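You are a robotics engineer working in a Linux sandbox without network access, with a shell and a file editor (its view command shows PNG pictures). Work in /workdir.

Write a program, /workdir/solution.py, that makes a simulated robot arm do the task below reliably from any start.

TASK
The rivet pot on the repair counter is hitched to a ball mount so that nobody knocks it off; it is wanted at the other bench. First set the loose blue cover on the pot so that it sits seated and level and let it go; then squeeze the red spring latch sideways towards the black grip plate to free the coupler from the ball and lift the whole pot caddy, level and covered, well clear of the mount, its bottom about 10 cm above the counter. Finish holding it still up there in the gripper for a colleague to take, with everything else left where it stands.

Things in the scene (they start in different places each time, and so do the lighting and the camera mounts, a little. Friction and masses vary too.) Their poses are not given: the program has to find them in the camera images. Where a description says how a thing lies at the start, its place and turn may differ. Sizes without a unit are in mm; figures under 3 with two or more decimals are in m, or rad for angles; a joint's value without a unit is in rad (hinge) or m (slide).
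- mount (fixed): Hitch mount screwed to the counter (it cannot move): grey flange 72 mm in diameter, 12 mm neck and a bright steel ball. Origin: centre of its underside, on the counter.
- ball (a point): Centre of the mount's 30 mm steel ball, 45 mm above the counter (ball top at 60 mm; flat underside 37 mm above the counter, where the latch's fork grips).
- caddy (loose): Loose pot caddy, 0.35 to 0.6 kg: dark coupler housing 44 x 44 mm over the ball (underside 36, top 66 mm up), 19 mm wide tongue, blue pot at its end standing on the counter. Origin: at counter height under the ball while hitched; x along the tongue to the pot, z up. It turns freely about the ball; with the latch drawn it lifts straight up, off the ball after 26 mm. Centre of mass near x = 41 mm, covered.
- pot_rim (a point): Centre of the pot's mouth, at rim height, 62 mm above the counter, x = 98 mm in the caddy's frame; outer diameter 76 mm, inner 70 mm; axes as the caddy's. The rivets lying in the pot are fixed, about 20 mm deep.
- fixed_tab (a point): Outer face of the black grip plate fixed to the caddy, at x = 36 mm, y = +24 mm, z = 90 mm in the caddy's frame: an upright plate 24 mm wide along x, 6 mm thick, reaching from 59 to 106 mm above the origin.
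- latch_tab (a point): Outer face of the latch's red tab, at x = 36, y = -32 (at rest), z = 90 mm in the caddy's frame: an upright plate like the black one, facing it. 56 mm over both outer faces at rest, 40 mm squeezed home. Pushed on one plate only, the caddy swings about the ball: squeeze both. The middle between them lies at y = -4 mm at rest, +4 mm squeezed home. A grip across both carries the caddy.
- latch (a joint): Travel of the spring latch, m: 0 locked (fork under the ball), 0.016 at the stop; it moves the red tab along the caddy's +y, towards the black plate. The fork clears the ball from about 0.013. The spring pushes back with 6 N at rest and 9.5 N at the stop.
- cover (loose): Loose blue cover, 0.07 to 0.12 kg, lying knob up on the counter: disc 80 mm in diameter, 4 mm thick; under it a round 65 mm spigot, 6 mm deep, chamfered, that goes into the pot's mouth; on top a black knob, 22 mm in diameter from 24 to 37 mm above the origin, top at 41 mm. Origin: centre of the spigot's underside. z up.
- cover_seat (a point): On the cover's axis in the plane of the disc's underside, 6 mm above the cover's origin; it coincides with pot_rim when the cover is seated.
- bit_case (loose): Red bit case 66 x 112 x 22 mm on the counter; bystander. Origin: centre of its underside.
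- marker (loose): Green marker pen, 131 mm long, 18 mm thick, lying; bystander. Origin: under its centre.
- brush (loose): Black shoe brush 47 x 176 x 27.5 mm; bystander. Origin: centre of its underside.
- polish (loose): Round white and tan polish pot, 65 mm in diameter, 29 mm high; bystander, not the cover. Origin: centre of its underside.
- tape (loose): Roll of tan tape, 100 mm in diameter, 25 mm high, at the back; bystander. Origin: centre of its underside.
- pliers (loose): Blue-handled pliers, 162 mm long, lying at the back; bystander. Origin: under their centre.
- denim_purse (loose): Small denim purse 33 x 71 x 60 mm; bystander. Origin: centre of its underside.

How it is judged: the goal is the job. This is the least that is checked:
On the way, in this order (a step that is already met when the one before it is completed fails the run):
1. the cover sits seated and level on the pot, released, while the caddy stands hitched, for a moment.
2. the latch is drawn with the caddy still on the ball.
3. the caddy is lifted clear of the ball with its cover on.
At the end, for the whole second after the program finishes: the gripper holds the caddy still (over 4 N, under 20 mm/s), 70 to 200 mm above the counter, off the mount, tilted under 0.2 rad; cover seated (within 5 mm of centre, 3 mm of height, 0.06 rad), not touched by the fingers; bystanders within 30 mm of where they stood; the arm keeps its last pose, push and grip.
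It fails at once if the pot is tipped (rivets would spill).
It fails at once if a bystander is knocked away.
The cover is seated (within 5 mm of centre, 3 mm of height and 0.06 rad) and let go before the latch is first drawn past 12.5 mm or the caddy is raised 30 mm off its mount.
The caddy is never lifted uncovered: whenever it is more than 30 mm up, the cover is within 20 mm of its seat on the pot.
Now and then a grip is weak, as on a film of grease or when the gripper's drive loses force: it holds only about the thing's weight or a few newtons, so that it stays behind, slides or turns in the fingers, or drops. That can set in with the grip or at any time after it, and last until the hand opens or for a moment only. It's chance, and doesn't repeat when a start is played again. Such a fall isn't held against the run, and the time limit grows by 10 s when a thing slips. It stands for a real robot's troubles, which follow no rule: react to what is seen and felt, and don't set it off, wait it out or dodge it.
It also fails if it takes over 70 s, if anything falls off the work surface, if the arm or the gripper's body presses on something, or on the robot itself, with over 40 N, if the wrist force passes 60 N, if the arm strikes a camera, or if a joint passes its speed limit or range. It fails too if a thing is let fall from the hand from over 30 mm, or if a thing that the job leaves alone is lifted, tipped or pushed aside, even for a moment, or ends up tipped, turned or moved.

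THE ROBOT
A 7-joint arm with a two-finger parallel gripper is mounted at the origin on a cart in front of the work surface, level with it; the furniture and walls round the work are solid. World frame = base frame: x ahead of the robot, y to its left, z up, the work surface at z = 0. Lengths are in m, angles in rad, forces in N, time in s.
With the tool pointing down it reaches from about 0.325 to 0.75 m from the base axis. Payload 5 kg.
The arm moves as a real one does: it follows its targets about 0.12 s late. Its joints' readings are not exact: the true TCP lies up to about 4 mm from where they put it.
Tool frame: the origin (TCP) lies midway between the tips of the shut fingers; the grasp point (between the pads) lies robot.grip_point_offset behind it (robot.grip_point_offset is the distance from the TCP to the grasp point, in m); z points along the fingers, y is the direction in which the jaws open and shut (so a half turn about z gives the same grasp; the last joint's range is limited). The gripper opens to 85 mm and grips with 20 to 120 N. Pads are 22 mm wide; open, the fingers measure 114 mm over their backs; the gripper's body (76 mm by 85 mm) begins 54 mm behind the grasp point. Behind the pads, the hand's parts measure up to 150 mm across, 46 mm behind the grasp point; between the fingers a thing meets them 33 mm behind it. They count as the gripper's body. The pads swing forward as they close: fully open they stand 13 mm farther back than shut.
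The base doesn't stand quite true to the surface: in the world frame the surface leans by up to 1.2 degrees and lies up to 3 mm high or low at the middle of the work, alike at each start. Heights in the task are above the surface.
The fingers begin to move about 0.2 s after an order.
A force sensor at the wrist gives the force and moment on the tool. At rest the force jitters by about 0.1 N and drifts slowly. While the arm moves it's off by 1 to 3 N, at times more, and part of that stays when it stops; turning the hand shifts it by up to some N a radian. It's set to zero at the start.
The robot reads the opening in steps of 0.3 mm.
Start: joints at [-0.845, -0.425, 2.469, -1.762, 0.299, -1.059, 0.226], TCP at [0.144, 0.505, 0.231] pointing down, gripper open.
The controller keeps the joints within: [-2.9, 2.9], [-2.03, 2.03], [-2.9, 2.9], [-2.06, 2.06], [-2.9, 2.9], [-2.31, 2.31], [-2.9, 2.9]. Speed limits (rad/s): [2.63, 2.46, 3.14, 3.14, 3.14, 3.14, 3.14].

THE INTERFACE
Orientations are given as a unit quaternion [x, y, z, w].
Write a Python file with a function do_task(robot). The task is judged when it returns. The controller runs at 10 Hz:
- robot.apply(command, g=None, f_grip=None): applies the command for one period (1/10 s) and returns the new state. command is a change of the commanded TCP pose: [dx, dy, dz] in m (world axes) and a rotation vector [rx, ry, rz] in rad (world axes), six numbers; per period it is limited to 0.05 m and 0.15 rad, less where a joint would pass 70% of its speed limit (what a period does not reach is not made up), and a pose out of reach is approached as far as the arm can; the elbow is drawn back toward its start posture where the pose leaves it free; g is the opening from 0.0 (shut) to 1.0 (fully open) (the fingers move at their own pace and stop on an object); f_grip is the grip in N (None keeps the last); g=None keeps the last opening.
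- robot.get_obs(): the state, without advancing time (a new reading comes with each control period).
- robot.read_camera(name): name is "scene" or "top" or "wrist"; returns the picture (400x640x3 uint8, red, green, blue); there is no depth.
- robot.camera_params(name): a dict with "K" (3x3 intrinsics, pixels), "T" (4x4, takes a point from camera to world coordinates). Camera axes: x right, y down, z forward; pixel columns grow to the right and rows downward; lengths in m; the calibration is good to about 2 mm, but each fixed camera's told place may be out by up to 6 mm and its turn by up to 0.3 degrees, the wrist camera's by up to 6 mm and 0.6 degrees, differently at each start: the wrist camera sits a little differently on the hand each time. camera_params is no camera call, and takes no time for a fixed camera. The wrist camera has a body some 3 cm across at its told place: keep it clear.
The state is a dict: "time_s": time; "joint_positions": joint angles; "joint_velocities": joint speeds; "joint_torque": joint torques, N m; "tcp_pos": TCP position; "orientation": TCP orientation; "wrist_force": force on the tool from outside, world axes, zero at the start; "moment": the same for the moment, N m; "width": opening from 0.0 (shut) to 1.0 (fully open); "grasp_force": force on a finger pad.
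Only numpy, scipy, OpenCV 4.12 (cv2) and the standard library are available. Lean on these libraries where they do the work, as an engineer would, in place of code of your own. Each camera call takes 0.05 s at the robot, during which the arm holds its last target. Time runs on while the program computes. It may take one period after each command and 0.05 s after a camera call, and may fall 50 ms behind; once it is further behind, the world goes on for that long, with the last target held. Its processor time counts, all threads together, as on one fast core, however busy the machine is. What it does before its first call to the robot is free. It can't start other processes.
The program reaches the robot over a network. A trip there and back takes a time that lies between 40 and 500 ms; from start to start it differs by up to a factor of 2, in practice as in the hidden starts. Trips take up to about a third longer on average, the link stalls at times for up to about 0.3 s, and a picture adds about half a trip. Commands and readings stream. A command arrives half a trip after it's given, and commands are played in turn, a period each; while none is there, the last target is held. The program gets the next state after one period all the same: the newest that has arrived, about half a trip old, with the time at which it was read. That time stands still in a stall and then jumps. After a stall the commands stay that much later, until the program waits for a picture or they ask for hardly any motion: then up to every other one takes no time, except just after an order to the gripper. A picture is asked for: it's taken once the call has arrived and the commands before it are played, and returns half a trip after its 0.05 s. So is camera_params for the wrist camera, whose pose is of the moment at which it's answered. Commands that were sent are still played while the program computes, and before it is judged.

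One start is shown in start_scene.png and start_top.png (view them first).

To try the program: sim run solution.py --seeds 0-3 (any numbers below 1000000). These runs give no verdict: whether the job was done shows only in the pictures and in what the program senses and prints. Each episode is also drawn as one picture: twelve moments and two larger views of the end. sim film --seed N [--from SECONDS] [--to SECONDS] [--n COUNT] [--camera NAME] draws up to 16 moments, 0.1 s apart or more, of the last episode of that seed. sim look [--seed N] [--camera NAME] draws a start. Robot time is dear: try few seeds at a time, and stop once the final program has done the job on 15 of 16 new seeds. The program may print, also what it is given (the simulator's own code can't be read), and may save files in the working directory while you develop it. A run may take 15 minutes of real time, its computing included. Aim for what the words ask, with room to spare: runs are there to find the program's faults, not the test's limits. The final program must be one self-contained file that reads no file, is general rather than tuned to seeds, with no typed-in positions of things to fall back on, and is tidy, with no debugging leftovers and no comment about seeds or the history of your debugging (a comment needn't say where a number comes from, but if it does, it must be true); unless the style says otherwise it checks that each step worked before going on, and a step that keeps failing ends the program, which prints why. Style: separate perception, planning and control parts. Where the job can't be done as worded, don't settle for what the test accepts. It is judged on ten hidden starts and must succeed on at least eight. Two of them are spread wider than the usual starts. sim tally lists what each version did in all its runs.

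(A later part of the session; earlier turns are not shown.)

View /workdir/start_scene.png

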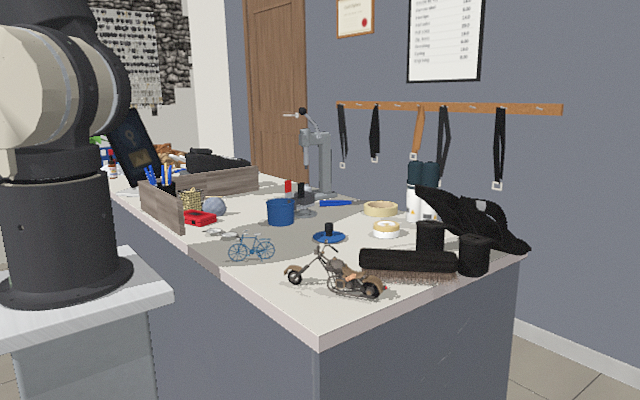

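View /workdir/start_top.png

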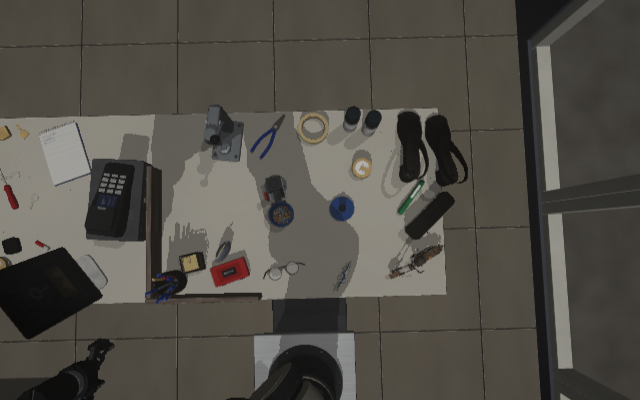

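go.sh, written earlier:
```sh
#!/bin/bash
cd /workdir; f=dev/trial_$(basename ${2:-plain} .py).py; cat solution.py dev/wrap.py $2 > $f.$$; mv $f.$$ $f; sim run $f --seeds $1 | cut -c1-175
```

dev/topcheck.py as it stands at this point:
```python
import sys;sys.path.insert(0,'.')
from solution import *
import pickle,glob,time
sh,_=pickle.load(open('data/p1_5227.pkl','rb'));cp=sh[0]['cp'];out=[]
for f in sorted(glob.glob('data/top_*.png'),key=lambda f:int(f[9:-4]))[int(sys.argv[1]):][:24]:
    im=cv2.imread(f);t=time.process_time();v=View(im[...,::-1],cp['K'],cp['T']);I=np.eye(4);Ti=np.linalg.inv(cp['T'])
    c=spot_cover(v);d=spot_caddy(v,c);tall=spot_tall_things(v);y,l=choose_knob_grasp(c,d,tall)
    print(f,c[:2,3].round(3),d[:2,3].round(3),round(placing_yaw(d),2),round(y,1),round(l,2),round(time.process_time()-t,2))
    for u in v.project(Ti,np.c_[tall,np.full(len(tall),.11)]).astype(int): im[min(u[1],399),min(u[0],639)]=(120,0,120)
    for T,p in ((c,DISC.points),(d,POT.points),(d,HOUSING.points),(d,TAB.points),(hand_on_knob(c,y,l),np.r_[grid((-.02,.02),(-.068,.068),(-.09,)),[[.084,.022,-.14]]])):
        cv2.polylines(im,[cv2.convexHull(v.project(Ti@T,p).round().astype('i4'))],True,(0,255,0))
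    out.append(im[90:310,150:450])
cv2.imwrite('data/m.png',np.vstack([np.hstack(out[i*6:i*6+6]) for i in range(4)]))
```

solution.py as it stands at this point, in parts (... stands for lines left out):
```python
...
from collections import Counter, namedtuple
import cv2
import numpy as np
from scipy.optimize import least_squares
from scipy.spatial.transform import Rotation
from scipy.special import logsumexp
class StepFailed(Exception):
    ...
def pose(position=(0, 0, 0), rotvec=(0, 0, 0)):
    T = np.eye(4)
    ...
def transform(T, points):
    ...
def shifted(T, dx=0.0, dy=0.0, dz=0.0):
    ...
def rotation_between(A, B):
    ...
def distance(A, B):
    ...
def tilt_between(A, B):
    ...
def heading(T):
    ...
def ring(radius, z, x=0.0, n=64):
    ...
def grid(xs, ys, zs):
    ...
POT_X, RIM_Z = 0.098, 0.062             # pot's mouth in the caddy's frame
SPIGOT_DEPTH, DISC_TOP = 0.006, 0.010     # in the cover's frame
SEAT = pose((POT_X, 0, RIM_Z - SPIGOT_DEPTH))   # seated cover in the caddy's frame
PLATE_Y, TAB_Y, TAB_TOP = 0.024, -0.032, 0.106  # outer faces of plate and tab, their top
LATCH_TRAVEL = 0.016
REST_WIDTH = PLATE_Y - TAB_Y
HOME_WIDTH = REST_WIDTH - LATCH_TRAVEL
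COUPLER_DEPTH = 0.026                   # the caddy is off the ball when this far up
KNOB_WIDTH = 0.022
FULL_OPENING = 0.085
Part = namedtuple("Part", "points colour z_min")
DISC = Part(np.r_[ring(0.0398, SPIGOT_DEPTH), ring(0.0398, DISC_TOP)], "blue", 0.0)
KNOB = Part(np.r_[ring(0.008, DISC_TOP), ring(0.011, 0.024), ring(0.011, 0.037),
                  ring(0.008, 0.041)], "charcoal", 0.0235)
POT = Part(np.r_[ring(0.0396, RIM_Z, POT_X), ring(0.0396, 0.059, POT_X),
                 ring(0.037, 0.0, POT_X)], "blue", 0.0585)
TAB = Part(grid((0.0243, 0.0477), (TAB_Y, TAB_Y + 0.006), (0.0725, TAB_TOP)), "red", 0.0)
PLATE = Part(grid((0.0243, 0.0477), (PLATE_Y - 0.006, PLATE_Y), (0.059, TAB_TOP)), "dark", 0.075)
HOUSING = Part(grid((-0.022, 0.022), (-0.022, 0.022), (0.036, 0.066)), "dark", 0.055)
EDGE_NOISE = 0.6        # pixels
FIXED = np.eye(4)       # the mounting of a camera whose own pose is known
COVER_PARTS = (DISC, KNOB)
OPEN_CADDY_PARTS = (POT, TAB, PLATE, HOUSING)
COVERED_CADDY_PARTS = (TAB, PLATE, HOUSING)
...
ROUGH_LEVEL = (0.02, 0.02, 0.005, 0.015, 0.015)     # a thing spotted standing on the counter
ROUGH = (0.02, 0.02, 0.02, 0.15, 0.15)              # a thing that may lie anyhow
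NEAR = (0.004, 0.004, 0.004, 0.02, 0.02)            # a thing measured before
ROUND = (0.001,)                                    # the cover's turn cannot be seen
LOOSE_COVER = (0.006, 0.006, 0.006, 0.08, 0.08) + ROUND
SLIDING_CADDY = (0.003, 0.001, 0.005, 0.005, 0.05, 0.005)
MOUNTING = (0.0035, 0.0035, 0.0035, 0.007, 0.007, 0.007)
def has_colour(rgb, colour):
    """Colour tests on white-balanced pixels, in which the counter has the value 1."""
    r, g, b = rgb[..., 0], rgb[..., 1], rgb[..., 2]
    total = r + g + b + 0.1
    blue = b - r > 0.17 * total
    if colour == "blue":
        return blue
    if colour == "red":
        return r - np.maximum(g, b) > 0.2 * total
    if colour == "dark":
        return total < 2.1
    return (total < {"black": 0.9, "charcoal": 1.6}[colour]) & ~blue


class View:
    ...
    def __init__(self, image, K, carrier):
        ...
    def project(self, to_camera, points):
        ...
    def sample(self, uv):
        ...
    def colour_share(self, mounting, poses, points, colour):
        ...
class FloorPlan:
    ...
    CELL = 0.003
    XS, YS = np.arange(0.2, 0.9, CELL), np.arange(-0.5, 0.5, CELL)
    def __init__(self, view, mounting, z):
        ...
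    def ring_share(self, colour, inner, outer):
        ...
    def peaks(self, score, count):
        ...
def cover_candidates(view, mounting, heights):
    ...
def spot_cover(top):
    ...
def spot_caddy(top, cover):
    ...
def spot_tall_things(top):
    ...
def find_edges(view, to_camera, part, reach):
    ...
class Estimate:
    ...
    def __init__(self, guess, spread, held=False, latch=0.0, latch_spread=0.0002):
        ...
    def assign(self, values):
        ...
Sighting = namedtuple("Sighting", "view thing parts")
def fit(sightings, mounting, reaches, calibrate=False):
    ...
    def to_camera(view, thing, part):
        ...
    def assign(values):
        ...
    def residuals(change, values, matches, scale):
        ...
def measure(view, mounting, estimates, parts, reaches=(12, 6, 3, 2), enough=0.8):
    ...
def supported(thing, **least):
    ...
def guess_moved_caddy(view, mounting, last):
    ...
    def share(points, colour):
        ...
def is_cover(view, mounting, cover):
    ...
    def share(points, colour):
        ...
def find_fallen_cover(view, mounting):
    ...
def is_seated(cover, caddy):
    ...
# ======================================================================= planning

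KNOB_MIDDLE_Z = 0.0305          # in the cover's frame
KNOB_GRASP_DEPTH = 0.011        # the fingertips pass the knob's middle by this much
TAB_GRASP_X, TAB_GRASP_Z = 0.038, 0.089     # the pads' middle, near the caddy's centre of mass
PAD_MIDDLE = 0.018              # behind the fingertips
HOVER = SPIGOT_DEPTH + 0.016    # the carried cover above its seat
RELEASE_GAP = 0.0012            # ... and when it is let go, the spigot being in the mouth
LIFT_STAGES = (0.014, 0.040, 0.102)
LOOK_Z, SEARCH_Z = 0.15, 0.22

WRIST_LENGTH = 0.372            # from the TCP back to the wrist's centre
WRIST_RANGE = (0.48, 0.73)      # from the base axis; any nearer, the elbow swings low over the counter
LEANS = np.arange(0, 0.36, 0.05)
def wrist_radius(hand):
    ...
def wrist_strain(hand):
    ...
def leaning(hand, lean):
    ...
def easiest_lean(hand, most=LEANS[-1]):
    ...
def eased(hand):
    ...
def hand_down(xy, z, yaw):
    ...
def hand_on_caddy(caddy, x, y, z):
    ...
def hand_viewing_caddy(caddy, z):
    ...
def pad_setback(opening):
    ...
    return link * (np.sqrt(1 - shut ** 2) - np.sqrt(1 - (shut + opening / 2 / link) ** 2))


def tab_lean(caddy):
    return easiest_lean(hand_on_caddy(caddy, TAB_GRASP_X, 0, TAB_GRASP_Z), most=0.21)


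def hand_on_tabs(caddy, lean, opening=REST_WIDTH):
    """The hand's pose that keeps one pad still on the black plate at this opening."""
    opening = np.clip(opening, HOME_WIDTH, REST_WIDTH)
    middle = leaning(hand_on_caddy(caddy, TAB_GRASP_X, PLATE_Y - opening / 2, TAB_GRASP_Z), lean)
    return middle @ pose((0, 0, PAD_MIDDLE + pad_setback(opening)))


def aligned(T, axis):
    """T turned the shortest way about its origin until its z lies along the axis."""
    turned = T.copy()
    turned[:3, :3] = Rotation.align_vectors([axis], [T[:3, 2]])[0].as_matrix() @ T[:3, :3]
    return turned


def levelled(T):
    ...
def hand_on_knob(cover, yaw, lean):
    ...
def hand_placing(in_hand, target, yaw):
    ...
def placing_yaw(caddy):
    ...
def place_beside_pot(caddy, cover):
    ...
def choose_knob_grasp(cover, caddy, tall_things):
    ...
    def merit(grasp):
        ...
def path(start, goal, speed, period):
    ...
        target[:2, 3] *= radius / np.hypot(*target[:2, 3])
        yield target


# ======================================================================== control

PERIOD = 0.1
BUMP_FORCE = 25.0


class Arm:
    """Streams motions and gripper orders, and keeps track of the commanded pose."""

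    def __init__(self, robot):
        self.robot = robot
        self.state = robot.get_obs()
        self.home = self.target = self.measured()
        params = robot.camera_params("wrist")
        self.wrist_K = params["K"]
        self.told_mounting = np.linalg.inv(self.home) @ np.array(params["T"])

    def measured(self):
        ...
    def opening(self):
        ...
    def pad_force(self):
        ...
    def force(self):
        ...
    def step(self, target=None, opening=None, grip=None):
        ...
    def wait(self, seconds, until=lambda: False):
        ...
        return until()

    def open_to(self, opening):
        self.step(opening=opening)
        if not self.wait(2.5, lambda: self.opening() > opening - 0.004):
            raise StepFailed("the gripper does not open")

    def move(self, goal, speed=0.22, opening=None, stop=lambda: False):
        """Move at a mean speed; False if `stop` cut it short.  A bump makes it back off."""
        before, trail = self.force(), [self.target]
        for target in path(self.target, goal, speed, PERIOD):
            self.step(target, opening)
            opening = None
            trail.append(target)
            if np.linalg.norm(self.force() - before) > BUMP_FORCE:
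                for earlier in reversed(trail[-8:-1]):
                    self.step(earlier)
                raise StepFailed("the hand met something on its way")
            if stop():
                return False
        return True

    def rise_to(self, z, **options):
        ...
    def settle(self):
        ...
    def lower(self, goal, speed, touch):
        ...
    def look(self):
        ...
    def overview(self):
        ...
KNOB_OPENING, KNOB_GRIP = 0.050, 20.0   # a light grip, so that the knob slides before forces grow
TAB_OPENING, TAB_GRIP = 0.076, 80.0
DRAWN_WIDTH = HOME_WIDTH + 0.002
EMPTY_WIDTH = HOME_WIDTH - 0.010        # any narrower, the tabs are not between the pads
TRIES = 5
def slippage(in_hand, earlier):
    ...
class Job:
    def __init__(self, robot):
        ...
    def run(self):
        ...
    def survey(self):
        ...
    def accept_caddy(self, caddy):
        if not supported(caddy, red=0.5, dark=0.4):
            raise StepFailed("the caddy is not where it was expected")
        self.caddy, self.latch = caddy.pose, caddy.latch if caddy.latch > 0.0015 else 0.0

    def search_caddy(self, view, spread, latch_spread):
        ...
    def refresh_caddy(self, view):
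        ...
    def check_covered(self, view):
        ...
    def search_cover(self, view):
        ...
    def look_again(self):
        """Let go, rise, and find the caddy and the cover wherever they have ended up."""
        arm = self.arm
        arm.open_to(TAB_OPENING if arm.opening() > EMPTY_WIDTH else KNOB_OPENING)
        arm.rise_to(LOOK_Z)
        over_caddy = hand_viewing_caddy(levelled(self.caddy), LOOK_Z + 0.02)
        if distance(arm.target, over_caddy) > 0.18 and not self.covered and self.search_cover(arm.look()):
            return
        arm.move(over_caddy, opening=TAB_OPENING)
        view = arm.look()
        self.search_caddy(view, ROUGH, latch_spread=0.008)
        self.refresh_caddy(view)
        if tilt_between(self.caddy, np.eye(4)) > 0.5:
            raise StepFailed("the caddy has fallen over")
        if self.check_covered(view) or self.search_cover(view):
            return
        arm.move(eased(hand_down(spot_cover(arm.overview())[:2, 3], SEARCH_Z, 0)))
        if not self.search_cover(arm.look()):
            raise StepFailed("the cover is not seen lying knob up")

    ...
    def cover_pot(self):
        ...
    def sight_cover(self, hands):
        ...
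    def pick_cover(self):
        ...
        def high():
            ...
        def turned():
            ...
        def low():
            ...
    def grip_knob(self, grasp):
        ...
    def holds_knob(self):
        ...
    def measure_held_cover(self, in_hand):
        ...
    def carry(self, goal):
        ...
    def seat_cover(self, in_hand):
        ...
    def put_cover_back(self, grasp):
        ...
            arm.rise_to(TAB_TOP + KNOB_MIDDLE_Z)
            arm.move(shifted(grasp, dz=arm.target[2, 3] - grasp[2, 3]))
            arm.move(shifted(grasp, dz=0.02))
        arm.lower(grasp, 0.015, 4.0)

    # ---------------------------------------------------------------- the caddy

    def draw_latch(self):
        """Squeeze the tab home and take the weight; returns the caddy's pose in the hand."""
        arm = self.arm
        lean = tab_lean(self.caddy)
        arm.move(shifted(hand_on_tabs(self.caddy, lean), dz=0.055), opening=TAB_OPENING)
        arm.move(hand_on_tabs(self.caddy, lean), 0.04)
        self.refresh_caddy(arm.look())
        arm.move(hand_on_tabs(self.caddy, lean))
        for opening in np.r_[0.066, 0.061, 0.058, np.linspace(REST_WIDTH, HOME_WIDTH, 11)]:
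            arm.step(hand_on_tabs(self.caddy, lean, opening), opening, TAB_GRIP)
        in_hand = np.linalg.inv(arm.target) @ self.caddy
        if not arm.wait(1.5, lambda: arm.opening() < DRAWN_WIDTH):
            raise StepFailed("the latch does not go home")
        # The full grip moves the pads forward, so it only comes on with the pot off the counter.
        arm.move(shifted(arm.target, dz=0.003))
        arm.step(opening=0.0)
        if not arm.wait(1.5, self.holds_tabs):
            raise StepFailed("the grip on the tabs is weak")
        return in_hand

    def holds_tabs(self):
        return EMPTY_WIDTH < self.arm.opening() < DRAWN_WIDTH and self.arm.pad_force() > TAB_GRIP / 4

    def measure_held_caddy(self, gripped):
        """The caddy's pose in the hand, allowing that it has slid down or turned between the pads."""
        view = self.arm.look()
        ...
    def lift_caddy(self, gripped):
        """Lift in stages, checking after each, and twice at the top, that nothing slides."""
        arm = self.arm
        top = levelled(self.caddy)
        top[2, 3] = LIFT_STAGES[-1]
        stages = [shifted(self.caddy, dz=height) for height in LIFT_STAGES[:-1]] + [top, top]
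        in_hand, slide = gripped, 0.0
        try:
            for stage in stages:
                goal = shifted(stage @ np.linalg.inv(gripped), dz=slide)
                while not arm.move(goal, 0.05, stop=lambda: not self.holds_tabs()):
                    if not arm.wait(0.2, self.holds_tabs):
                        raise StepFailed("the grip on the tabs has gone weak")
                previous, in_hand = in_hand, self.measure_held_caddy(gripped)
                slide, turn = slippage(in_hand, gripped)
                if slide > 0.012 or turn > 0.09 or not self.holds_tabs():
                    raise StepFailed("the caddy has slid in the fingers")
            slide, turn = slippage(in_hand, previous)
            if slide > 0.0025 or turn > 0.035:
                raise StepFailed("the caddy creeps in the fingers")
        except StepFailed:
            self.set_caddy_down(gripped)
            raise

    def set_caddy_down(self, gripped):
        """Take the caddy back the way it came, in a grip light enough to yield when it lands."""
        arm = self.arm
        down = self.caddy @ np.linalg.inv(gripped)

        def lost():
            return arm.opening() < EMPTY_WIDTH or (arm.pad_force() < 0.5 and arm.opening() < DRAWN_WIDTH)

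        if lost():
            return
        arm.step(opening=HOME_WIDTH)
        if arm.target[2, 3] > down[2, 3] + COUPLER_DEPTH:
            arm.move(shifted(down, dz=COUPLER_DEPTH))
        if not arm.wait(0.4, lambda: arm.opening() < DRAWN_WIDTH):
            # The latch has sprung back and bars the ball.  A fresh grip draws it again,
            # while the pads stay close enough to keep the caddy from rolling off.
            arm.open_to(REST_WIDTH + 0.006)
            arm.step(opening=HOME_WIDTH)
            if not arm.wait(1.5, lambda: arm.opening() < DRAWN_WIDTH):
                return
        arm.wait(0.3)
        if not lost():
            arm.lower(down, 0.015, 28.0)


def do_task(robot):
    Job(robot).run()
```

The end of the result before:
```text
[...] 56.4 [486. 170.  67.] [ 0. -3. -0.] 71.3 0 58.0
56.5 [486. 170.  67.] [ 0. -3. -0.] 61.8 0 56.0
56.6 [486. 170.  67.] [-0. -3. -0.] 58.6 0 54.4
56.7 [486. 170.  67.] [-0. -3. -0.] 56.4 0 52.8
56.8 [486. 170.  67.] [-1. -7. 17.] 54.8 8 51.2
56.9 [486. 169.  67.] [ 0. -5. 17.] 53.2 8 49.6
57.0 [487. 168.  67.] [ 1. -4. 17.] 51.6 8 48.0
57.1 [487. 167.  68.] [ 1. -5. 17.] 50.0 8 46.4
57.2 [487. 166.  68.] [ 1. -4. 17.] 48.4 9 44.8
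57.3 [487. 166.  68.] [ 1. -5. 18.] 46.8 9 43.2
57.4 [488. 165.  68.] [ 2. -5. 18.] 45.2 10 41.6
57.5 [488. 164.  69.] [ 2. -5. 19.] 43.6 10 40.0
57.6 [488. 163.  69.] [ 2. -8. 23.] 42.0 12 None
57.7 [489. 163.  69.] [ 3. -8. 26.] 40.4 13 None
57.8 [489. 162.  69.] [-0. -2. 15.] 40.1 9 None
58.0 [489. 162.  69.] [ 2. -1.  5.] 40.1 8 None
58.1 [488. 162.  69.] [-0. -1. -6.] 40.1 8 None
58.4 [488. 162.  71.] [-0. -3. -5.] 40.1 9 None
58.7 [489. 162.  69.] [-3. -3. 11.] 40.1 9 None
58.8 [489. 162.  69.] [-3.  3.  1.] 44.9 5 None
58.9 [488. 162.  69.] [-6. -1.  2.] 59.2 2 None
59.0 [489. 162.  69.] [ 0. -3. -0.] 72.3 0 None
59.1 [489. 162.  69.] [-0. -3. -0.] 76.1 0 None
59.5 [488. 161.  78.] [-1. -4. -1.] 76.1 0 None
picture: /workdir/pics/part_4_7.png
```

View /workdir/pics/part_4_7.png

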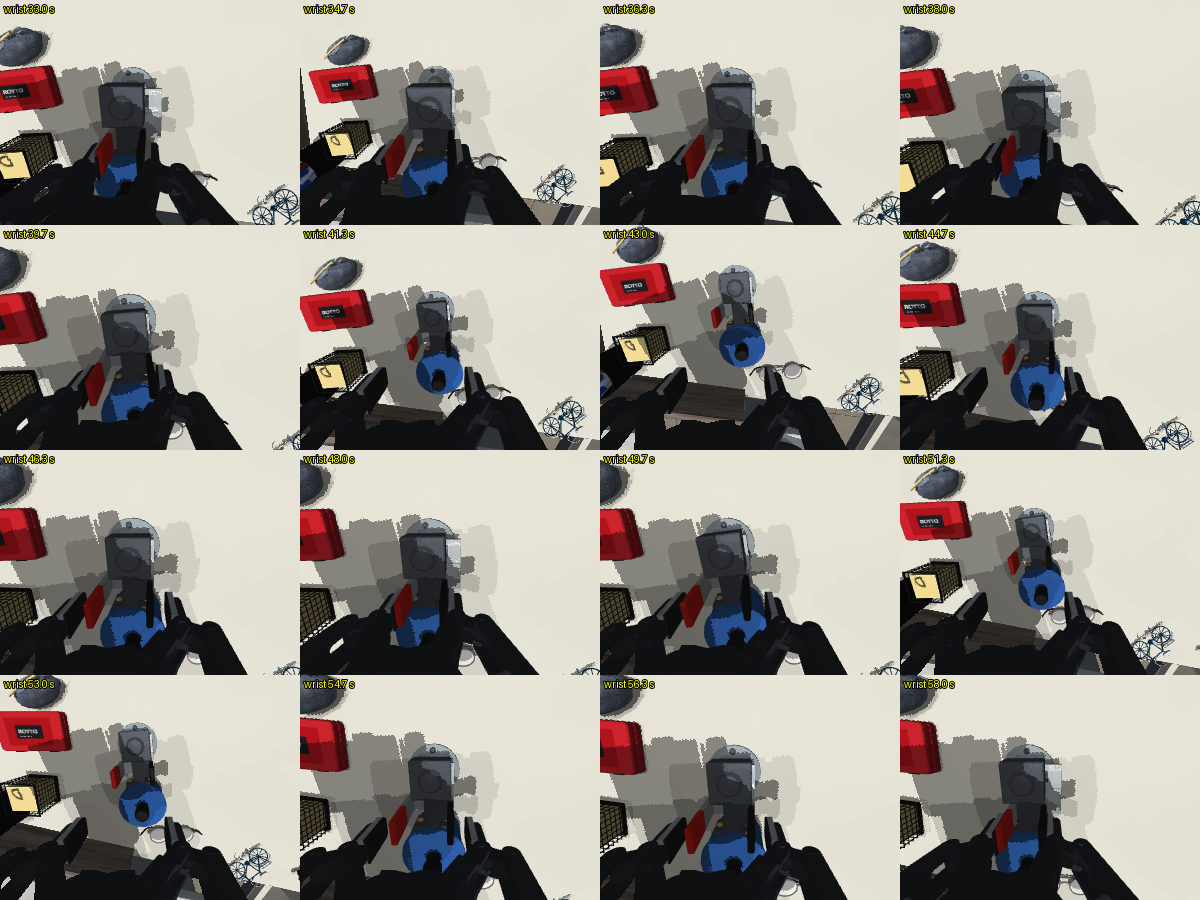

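```bash
cd /workdir; python3 - <<'E'
exec(open('dev/ed.py').read())
between('def hand_on_tabs','def aligned','''def hand_on_tabs(caddy, lean):
    """The hand's pose with its pads at the plate and the tab, the latch at rest."""
    middle = leaning(hand_on_caddy(caddy, TAB_GRASP_X, PLATE_Y - REST_WIDTH / 2, TAB_GRASP_Z), lean)
    return middle @ pose((0, 0, PAD_MIDDLE + pad_setback(REST_WIDTH)))


def following_jaws(hand, before, after):
    """The hand moved so that the pad on the black plate stays still while the opening changes."""
    before, after = np.clip((before, after), HOME_WIDTH, REST_WIDTH)
    return hand @ pose((0, (before - after) / 2, pad_setback(after) - pad_setback(before)))


''')
rep("RELEASE_GAP = 0.0012 ","RELEASE_GAP = 0.002  ")
rep('''            if np.linalg.norm(self.force() - before) > BUMP_FORCE:''','''            if min(np.linalg.norm(self.force() - f) for f in (before, self.resting_force)) > BUMP_FORCE:''')
rep('''< 0.003:
                    return
''','''< 0.003:
                    self.resting_force = self.force()
                    return
''')
rep('''        self.home = self.target = self.measured()
''','''        self.home = self.target = self.measured()
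        self.resting_force = self.force()
''')
rep('''    def move(self, goal''','''    def work_latch(self, start, end):
        """Take the jaws slowly from one opening to another, the hand keeping in step with them."""
        hand, order = self.target, start
        for _ in range(40):
            order += np.clip(end - order, -JAW_STEP, JAW_STEP)
            order = np.clip(order, self.opening() - JAW_LEAD, self.opening() + JAW_LEAD)
            self.step(following_jaws(hand, start, order), order)
            if abs(order - end) < 1e-6:
                return True
        return False

    def move(self, goal''')
rep('BUMP_FORCE = 25.0\n','''BUMP_FORCE = 25.0
JAW_STEP = 0.0016       # change of opening per period while the latch is worked
JAW_LEAD = 0.0065       # how far the order may run ahead of the opening that is read
''')
between('    def draw_latch','    def holds_tabs','''    def draw_latch(self):
        """Squeeze the tab home; returns the caddy's pose in the hand."""
        arm = self.arm
        lean = tab_lean(self.caddy)
        arm.move(shifted(hand_on_tabs(self.caddy, lean), dz=0.055), opening=TAB_OPENING)
        # The hand has to rise as the pads swing forward, so it comes to the start from below.
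        arm.move(shifted(hand_on_tabs(self.caddy, lean), dz=-0.002), 0.04)
        self.refresh_caddy(arm.look())
        arm.step(opening=REST_WIDTH + 0.007, grip=TAB_GRIP)
        arm.move(hand_on_tabs(self.caddy, lean))
        if not (arm.work_latch(REST_WIDTH + 0.007, HOME_WIDTH) and arm.wait(1.0, self.latch_drawn)):
            raise StepFailed("the latch does not go home")
        return np.linalg.inv(arm.target) @ self.caddy

    def latch_drawn(self):
        return EMPTY_WIDTH < self.arm.opening() < DRAWN_WIDTH

''')
rep("return EMPTY_WIDTH < self.arm.opening() < DRAWN_WIDTH and self.arm.pad_force() > TAB_GRIP / 4","return self.latch_drawn() and self.arm.pad_force() > TAB_GRIP / 4")
rep('''        try:
            for stage in stages:
''','''        try:
            # The full grip moves the pads forward, so it only comes on with the pot off the counter.
            arm.move(shifted(arm.target, dz=0.003))
            arm.step(opening=0.0)
            if not arm.wait(1.2, self.holds_tabs):
                raise StepFailed("the grip on the tabs is weak")
            for stage in stages:
''')
between('    def set_caddy_down','def do_task','''    def set_caddy_down(self, gripped):
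        """Take the caddy back the way it came, in a grip light enough to yield when it lands."""
        arm = self.arm
        down = self.caddy @ np.linalg.inv(gripped)
        if arm.opening() < EMPTY_WIDTH:
            return
        arm.step(opening=HOME_WIDTH)
        if arm.target[2, 3] > down[2, 3] + COUPLER_DEPTH:
            arm.move(shifted(down, dz=COUPLER_DEPTH))
        arm.wait(0.4)
        if not self.latch_drawn():
            # The latch has sprung back and bars the ball.  A fresh grip draws it again,
            # while the pads stay close enough to keep the caddy from rolling off.
            arm.open_to(REST_WIDTH + 0.006)
            arm.step(opening=HOME_WIDTH)
            arm.wait(1.5, self.latch_drawn)
        if self.latch_drawn() and arm.pad_force() > 0.5:
            arm.lower(down, 0.015, 28.0)


''')
rep('''        arm.open_to(TAB_OPENING if arm.opening() > EMPTY_WIDTH else KNOB_OPENING)
''','''        if arm.opening() > EMPTY_WIDTH and arm.pad_force() > 0.5:
            arm.work_latch(arm.opening(), REST_WIDTH + 0.002)
        arm.open_to(TAB_OPENING if self.covered else max(arm.opening(), KNOB_OPENING))
''')
save()
E
dev/go.sh 7 dev/inj_spring.py | grep -v "measure_held_cover\|knob" & dev/go.sh 8-9 | grep -v "measure_held_cover\|knob \["; wait
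```

```text
seed 8: ran (36.87 s, 0.2 s of it while the program computed)
  peaks (forces smoothed over 0.04 s; joint_speed as a share of its limit): {'wrist_N': 22.08, 'joint_speed': 0.45}
  printed:
      3.8 w50.0 g0 search_caddy d [ 0.96 -0.27 -0.1 ] mm [  3.6  -10.71   5.68] mrad p [588.   178.24  -0.1 ] {'blue': 1.0, 'red': 1.0, 'dark': 0.93}
     19.1 w20.7 g20 refresh_caddy d [-2.19  1.81 -1.3 ] mm [-1.8  -0.33  1.15] mrad p [590.13 176.38  -1.42] {'red': 0.96, 'dark': 0.94}
     21.8 w20.7 g20 lower True [0.05 0.04 0.59] [-0.35  0.28 -0.03]
     24.0 w76.1 g0 refresh_caddy d [ 0.52 -0.33  0.4 ] mm [ 0.89 -2.84 -0.18] mrad p [589.62 176.72  -1.01] {'red': 0.95, 'dark': 0.94}
     24.0 w76.1 g0 check_covered d [-0.58  0.34  0.66] mm [ 1.69 12.83  0.01] mrad p [493.02 178.79  57.  ] {'blue': 0.93, 'charcoal': 0.92}
     27.0 w76.1 g0 refresh_caddy d [-0.04 -0.78 -0.29] mm [-5.52  6.82 -5.29] mrad p [589.67 177.5   -1.3 ] {'red': 0.95, 'dark': 0.88}
     31.5 w36.3 g83 measure_held_caddy d [-0.74 -0.05 -2.61] mm [ 9.13 13.96 -9.99] mrad p [38.74 -4.05 72.13] {'red': 0.73, 'dark': 0.8}
     32.9 w36.3 g83 measure_held_caddy d [-1.03  0.01 -2.48] mm [  9.6   18.13 -11.28] mrad p [39.03 -3.99 72.  ] {'red': 0.75, 'dark': 0.83}
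     34.6 w36.3 g83 measure_held_caddy d [-0.87 -0.1  -2.66] mm [  8.66  15.66 -10.43] mrad p [38.87 -4.1  72.18] {'red': 0.73, 'dark': 0.82}
     35.5 w36.3 g83 measure_held_caddy d [-0.67 -0.12 -2.63] mm [  8.16  13.4  -11.19] mrad p [38.67 -4.12 72.15] {'red': 0.73, 'dark': 0.81}
    Done: the covered caddy is held above its mount.
    data/run_2274178.pkl q [-2.49 -0.89  2.34 -1.97  0.22 -1.08 -1.11] [-0.85 -0.43  2.81 -1.61  0.58 -0.67  0.5 ] cpu 1.768938734
seed 9: ran (32.16 s, 1.35 s of it while the program computed)
  peaks (forces smoothed over 0.04 s; joint_speed as a share of its limit): {'wrist_N': 0.67, 'joint_speed': 0.36}
  printed:
      3.4 w50.0 g0 search_caddy d [-0.58  2.77  0.47] mm [ -5.11  -0.74 -49.15] mrad p [610.52 107.4    0.47] {'blue': 1.0, 'red': 0.4, 'dark': 0.9}
    Trouble while finding the cover and the caddy: the caddy is not where it was expected; trying again.
     10.2 w50.0 g0 search_caddy d [-0.51  2.78  0.83] mm [ -5.47   0.28 -49.76] mrad p [610.47 107.36   0.83] {'blue': 1.0, 'red': 0.4, 'dark': 0.89}
    Trouble while finding the cover and the caddy: the caddy is not where it was expected; trying again.
     17.0 w50.0 g0 search_caddy d [-0.59  2.8   0.91] mm [ -5.31   1.93 -49.86] mrad p [610.55 107.38   0.91] {'blue': 1.0, 'red': 0.48, 'dark': 0.89}
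    Trouble while finding the cover and the caddy: the caddy is not where it was expected; trying again.
     23.8 w50.0 g0 search_caddy d [-0.54  2.73  0.83] mm [ -5.73   1.07 -49.42] mrad p [610.47 107.42   0.83] {'blue': 1.0, 'red': 0.44, 'dark': 0.88}
    Trouble while finding the cover and the caddy: the caddy is not where it was expected; trying again.
     30.6 w50.0 g0 search_caddy d [-0.63  2.83  0.99] mm [ -4.54   2.01 -49.8 ] mrad p [610.59 107.38   0.99] {'blue': 1.0, 'red': 0.4, 'dark': 0.92}
    Giving up on finding the cover and the caddy: the caddy is not where it was expected.
    data/run_2274050.pkl q [-2.07 -0.55  2.44 -1.76  0.23 -1.08 -0.2 ] [-0.85 -0.39  2.59 -1.66  0.39 -1.06  0.3 ] cpu 3.219871905
seed 8 drawn, picture: /workdir/pics/film_23_8.png
seed 9 drawn, picture: /workdir/pics/film_23_9.png
2 run
seed 7: ran (57.18 s, 0.33 s of it while the program computed)
  peaks (forces smoothed over 0.04 s; joint_speed as a share of its limit): {'wrist_N': 22.37, 'joint_speed': 0.47}
  printed:
      3.2 w50.0 g0 search_caddy d [1.43 4.9  2.35] mm [  0.39  -8.6  -77.14] mrad p [520.11 181.35   2.35] {'blue': 1.0, 'red': 1.0, 'dark': 0.86}
     19.4 w20.7 g20 refresh_caddy d [-1.09  1.25 -3.  ] mm [-3.86  0.46  1.5 ] mrad p [521.37 180.28  -0.66] {'red': 1.0, 'dark': 0.92}
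     22.0 w20.7 g20 lower True [0.04 0.08 0.65] [ 0.13 -0.23  0.39]
     24.2 w76.1 g0 refresh_caddy d [-0.48  0.32  0.57] mm [3.68 6.8  0.49] mrad p [521.9  180.04  -0.09] {'red': 0.97, 'dark': 0.9}
     24.2 w76.1 g0 check_covered d [-0.32  0.14  1.78] mm [ 0.04 -2.49  0.  ] mrad p [425.64 163.92  57.82] {'blue': 0.93, 'charcoal': 0.96}
     27.1 w76.1 g0 refresh_caddy d [ 0.59 -0.36 -0.48] mm [-4.2  -2.17 -4.01] mrad p [521.26 180.3   -0.57] {'red': 1.0, 'dark': 0.88}
     31.9 w36.3 g83 measure_held_caddy d [-0.06 -0.04 -2.51] mm [ 8.49 10.77 -8.75] mrad p [38.06 -4.04 72.04] {'red': 0.8, 'dark': 0.77}
     33.3 w36.3 g83 measure_held_caddy d [-0.24 -0.17 -2.87] mm [ 8.45 13.67 -7.14] mrad p [38.24 -4.17 72.39] {'red': 0.78, 'dark': 0.79}
    INJECT 34.2
     39.3 w40.1 g8 lower True [0.71 0.11 0.44] [ 0.09  4.   19.29]
    Trouble while lifting the caddy: the grip on the tabs has gone weak; trying again.
     43.9 w76.1 g0 search_caddy d [4.52 1.68 2.66] mm [ -3.16 -45.03 -54.73] mrad p [517.23 177.66   2.1 ] {'blue': 1.0, 'red': 0.97, 'dark': 0.88}
     43.9 w76.1 g0 refresh_caddy d [-1.66  0.06 -1.39] mm [ 1.51 25.72  1.53] mrad p [518.81 177.87   0.63] {'red': 0.97, 'dark': 0.87}
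     43.9 w76.1 g0 check_covered d [-0.58  0.04  1.4 ] mm [4.62 3.65 0.01] mrad p [424.11 161.56  60.24] {'blue': 0.91, 'charcoal': 0.95}
     47.2 w76.1 g0 refresh_caddy d [-0.71 -0.01 -1.26] mm [ 0.49 16.47 -3.12] mrad p [519.47 178.    -0.65] {'red': 1.0, 'dark': 0.88}
     51.6 w36.3 g83 measure_held_caddy d [-0.97 -0.75 -2.16] mm [ 4.41 15.86 -2.6 ] mrad p [38.97 -4.75 71.68] {'red': 0.79, 'dark': 0.81}
     53.1 w36.3 g83 measure_held_caddy d [-1.   -0.77 -2.23] mm [ 4.21 18.17 -2.44] mrad p [39.   -4.77 71.75] {'red': 0.77, 'dark': 0.85}
     54.8 w36.3 g83 measure_held_caddy d [-1.24 -0.69 -2.03] mm [ 4.54 18.98 -4.12] mrad p [39.24 -4.69 71.55] {'red': 0.77, 'dark': 0.76}
     55.9 w36.3 g83 measure_held_caddy d [-1.06 -0.71 -2.08] mm [ 4.5  17.74 -3.66] mrad p [39.06 -4.71 71.61] {'red': 0.79, 'dark': 0.84}
    Done: the covered caddy is held above its mount.
    data/run_2274472.pkl q [-2.68 -0.93  2.27 -2.01  0.23 -1.08 -1.49] [-0.85 -0.43  2.8  -1.6   0.61 -0.66  0.33] cpu 2.464529146
seed 7 drawn, picture: /workdir/pics/film_21_7.png
1 run
```

```bash
cd /workdir; python3 - <<'E'
exec(open('dev/offline.py').read())
import glob
d=load('data/run_2274050.pkl');v=d['views'][0];z=lambda a:cv2.resize(a[110:230,240:360],None,fx=7,fy=7,interpolation=cv2.INTER_NEAREST)
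r=v.rgb;sc=(r[...,0]-r[...,1:].max(2))/(r.sum(2)+.1)
cv2.imwrite('data/m.png',np.hstack([z(d['ims'][0][...,::-1]),z(np.dstack([np.clip(sc*600+40,0,255).astype('u1')]*3))]))
j=job(d);j.caddy=pose((.6105,.1074,0),(0,0,heading(d['caddy'])))
u=v.project(np.linalg.inv(v.carrier@d['H']),transform(j.caddy,[[.036,-.028,.09]]))[0].astype(int);print(u);print(d['ims'][0][u[1],u[0]-12:u[0]+12].T);print(sc[u[1],u[0]-12:u[0]+12])
d=pickle.load(open('data/run_2274178.pkl','rb'))
print(' '.join('%.1f/%.0f/%.0f'%(o['tcp_pos'][2]*1e3,o['width']*85,o['wrist_force'][2]) for *_,o in d['log'] if 26.8<o['time_s']<30.5))
E
```

View /workdir/data/m.png

```text
[266 155]
[[138 137 138 136 138 139 103 123 139 147 147 133 100  57  61  58  59  58  58  52  54  51  55 131]
 [137 135 137 136 137 137  62  45  45  50  47  44  38  41  39  41  41  39  52  54  56  52  54 136]
 [127 127 127 125 126 128  59  42  39  45  43  43  34  34  37  38  36  37  47  52  58  51  53 140]]
[-0.   -0.   -0.   -0.   -0.   -0.    0.18  0.37  0.42  0.4   0.42  0.4   0.36  0.12  0.16  0.13  0.13  0.14  0.04 -0.02 -0.05 -0.02 -0.01 -0.05]
64.1/76/0 64.5/76/0 64.5/76/0 64.5/70/-0 64.4/63/-0 64.7/63/-0 65.2/63/0 65.9/63/-0 66.3/63/0 66.3/63/0 66.3/61/-0 66.2/60/0 66.1/58/0 66.1/57/-0 66.1/55/10 66.3/54/10 66.7/52/8 67.0/50/6 67.3/49/4 67.6/47/-0 67.8/46/0 68.1/44/0 68.3/43/-1 68.5/41/-3 68.7/40/-5 68.7/40/-5 68.7/40/-7 69.1/40/-6 69.8/40/-6 70.9/40/-6 71.6/40/-6 71.7/40/-6 71.7/38/-8 71.8/36/-6 71.8/36/-6
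```

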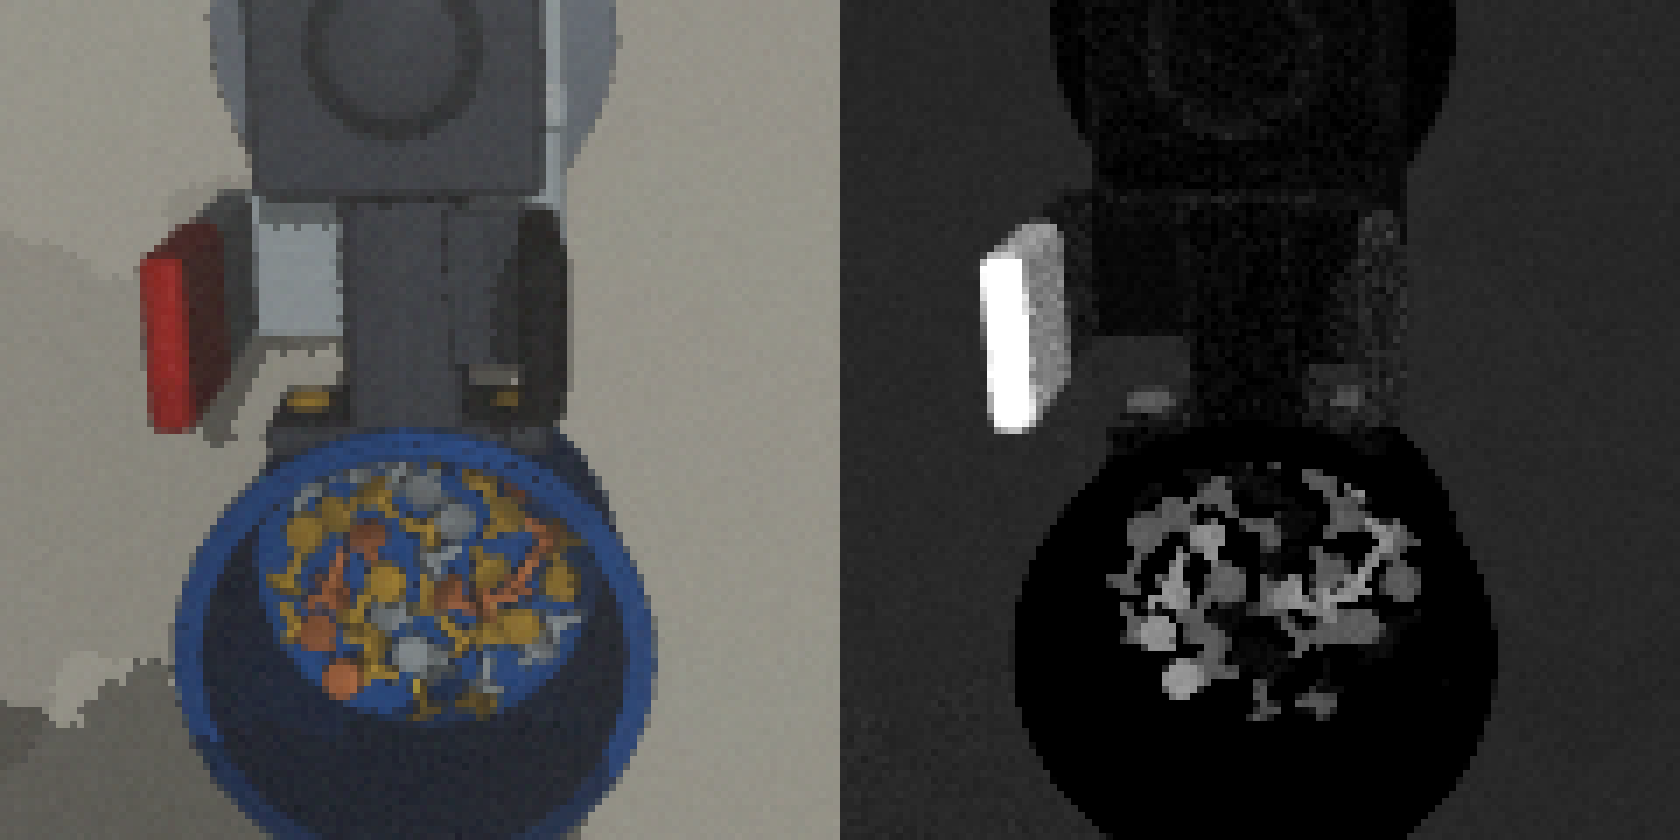

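```bash
cd /workdir; python3 - <<'E'
exec(open('dev/ed.py').read())
rep("r - np.maximum(g, b) > 0.2 * total","r - np.maximum(g, b) > 0.035 + 0.045 * total")
rep("if not supported(caddy, red=0.5, dark=0.4):","if not supported(caddy, red=0.35, dark=0.4) or np.mean(list(caddy.support.values())) < 0.6:")
save()
E
cp data/t1 data/t0; python3 dev/topcheck.py 0 > data/t1; python3 dev/topcheck.py 24 >> data/t1; python3 dev/topcheck.py 48 >> data/t1; paste <(tr -d '[]' <data/t0 | awk '{print $1,$4,$5,$6}') <(tr -d '[]' <data/t1| awk '{print $4,$5,$6}') | awk '{d=$4-$7; if(d>0.07||d<-0.07) print}'
python3 - <<'E'
exec(open('dev/offline.py').read())
import glob
S=lambda:' '.join('%.2f'%v for v in m.e.support.values())
for f in sorted(glob.glob('data/run_22[5-9]*.pkl'))[1:]:
    d=load(f);j=job(d);s=d['shots'][0];top=View(s['im'],s['cp']['K'],s['cp']['T']);j.caddy=spot_caddy(top,spot_cover(top))
    j.search_caddy(d['views'][0],ROUGH_LEVEL,.0002);r=[f[9:16],S()]
    o=d['log'][-1][3]
    if o['grasp_force']>50 and o['tcp_pos'][2]>.15:
        j.caddy=d['caddy']
        for i in (-6,-5): j.refresh_caddy(d['views'][i]);r.append(S())
        g=np.linalg.inv(following_jaws(hand_on_tabs(j.caddy,tab_lean(j.caddy)),REST_WIDTH,HOME_WIDTH))@j.caddy
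        class A: opening=lambda:.0363
        j.arm=A
        for i in (-2,-1):
            A.look=lambda:d['views'][i];h=j.measure_held_caddy(g);r.append(S()+' %.1f/%.0f'%tuple(np.array(slippage(h,g))*1e3))
    print(' | '.join(r))
E
```

```text
2254379 | 1.00 1.00 0.85 | 1.00 0.94 | 1.00 0.87 | 0.77 0.82 2.7/23 | 0.77 0.84 2.5/23
2257215 | 1.00 1.00 0.92 | 1.00 0.92 | 0.98 0.84 | 0.77 0.78 2.6/17 | 0.77 0.74 2.2/16
2257977 | 1.00 1.00 0.88
2259564 | 1.00 1.00 0.88 | 1.00 0.89 | 1.00 0.92 | 0.77 0.79 2.8/28 | 0.77 0.80 2.6/29
2260483 | 1.00 1.00 0.82
2261921 | 1.00 1.00 0.92
2266910 | 1.00 1.00 0.89 | 1.00 0.85 | 1.00 0.83 | 0.75 0.76 3.9/11 | 0.78 0.74 3.8/10
2266993 | 1.00 0.85 0.86 | 1.00 0.86 | 1.00 0.87 | 0.80 0.80 2.4/11 | 0.80 0.79 2.4/11
2267002 | 1.00 0.96 0.86 | 1.00 0.95 | 1.00 0.90 | 0.76 0.75 3.6/14 | 0.80 0.82 2.6/15
2267151 | 1.00 1.00 0.98 | 1.00 0.96 | 1.00 0.87 | 0.78 0.79 2.2/24 | 0.78 0.79 2.3/21
2268567 | 1.00 1.00 0.94 | 1.00 0.90 | 1.00 0.88 | 0.88 0.77 3.8/17 | 0.88 0.77 3.6/17
2268815 | 1.00 1.00 0.93
2270395 | 1.00 1.00 0.94 | 1.00 0.94 | 0.98 0.90 | 0.77 0.79 2.2/16 | 0.80 0.80 2.1/14
2270565 | 1.00 1.00 0.90 | 1.00 0.92 | 1.00 0.87 | 0.70 0.77 2.4/25 | 0.69 0.76 3.1/28
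2272590 | 1.00 1.00 0.86
2274050 | 1.00 1.00 0.90
2274178 | 1.00 1.00 0.93 | 1.00 0.92 | 0.98 0.88 | 0.77 0.82 3.4/17 | 0.77 0.81 3.3/16
2274472 | 1.00 1.00 0.86 | 1.00 0.88 | 0.98 0.87 | 0.77 0.76 2.9/20 | 0.79 0.75 2.9/19
```

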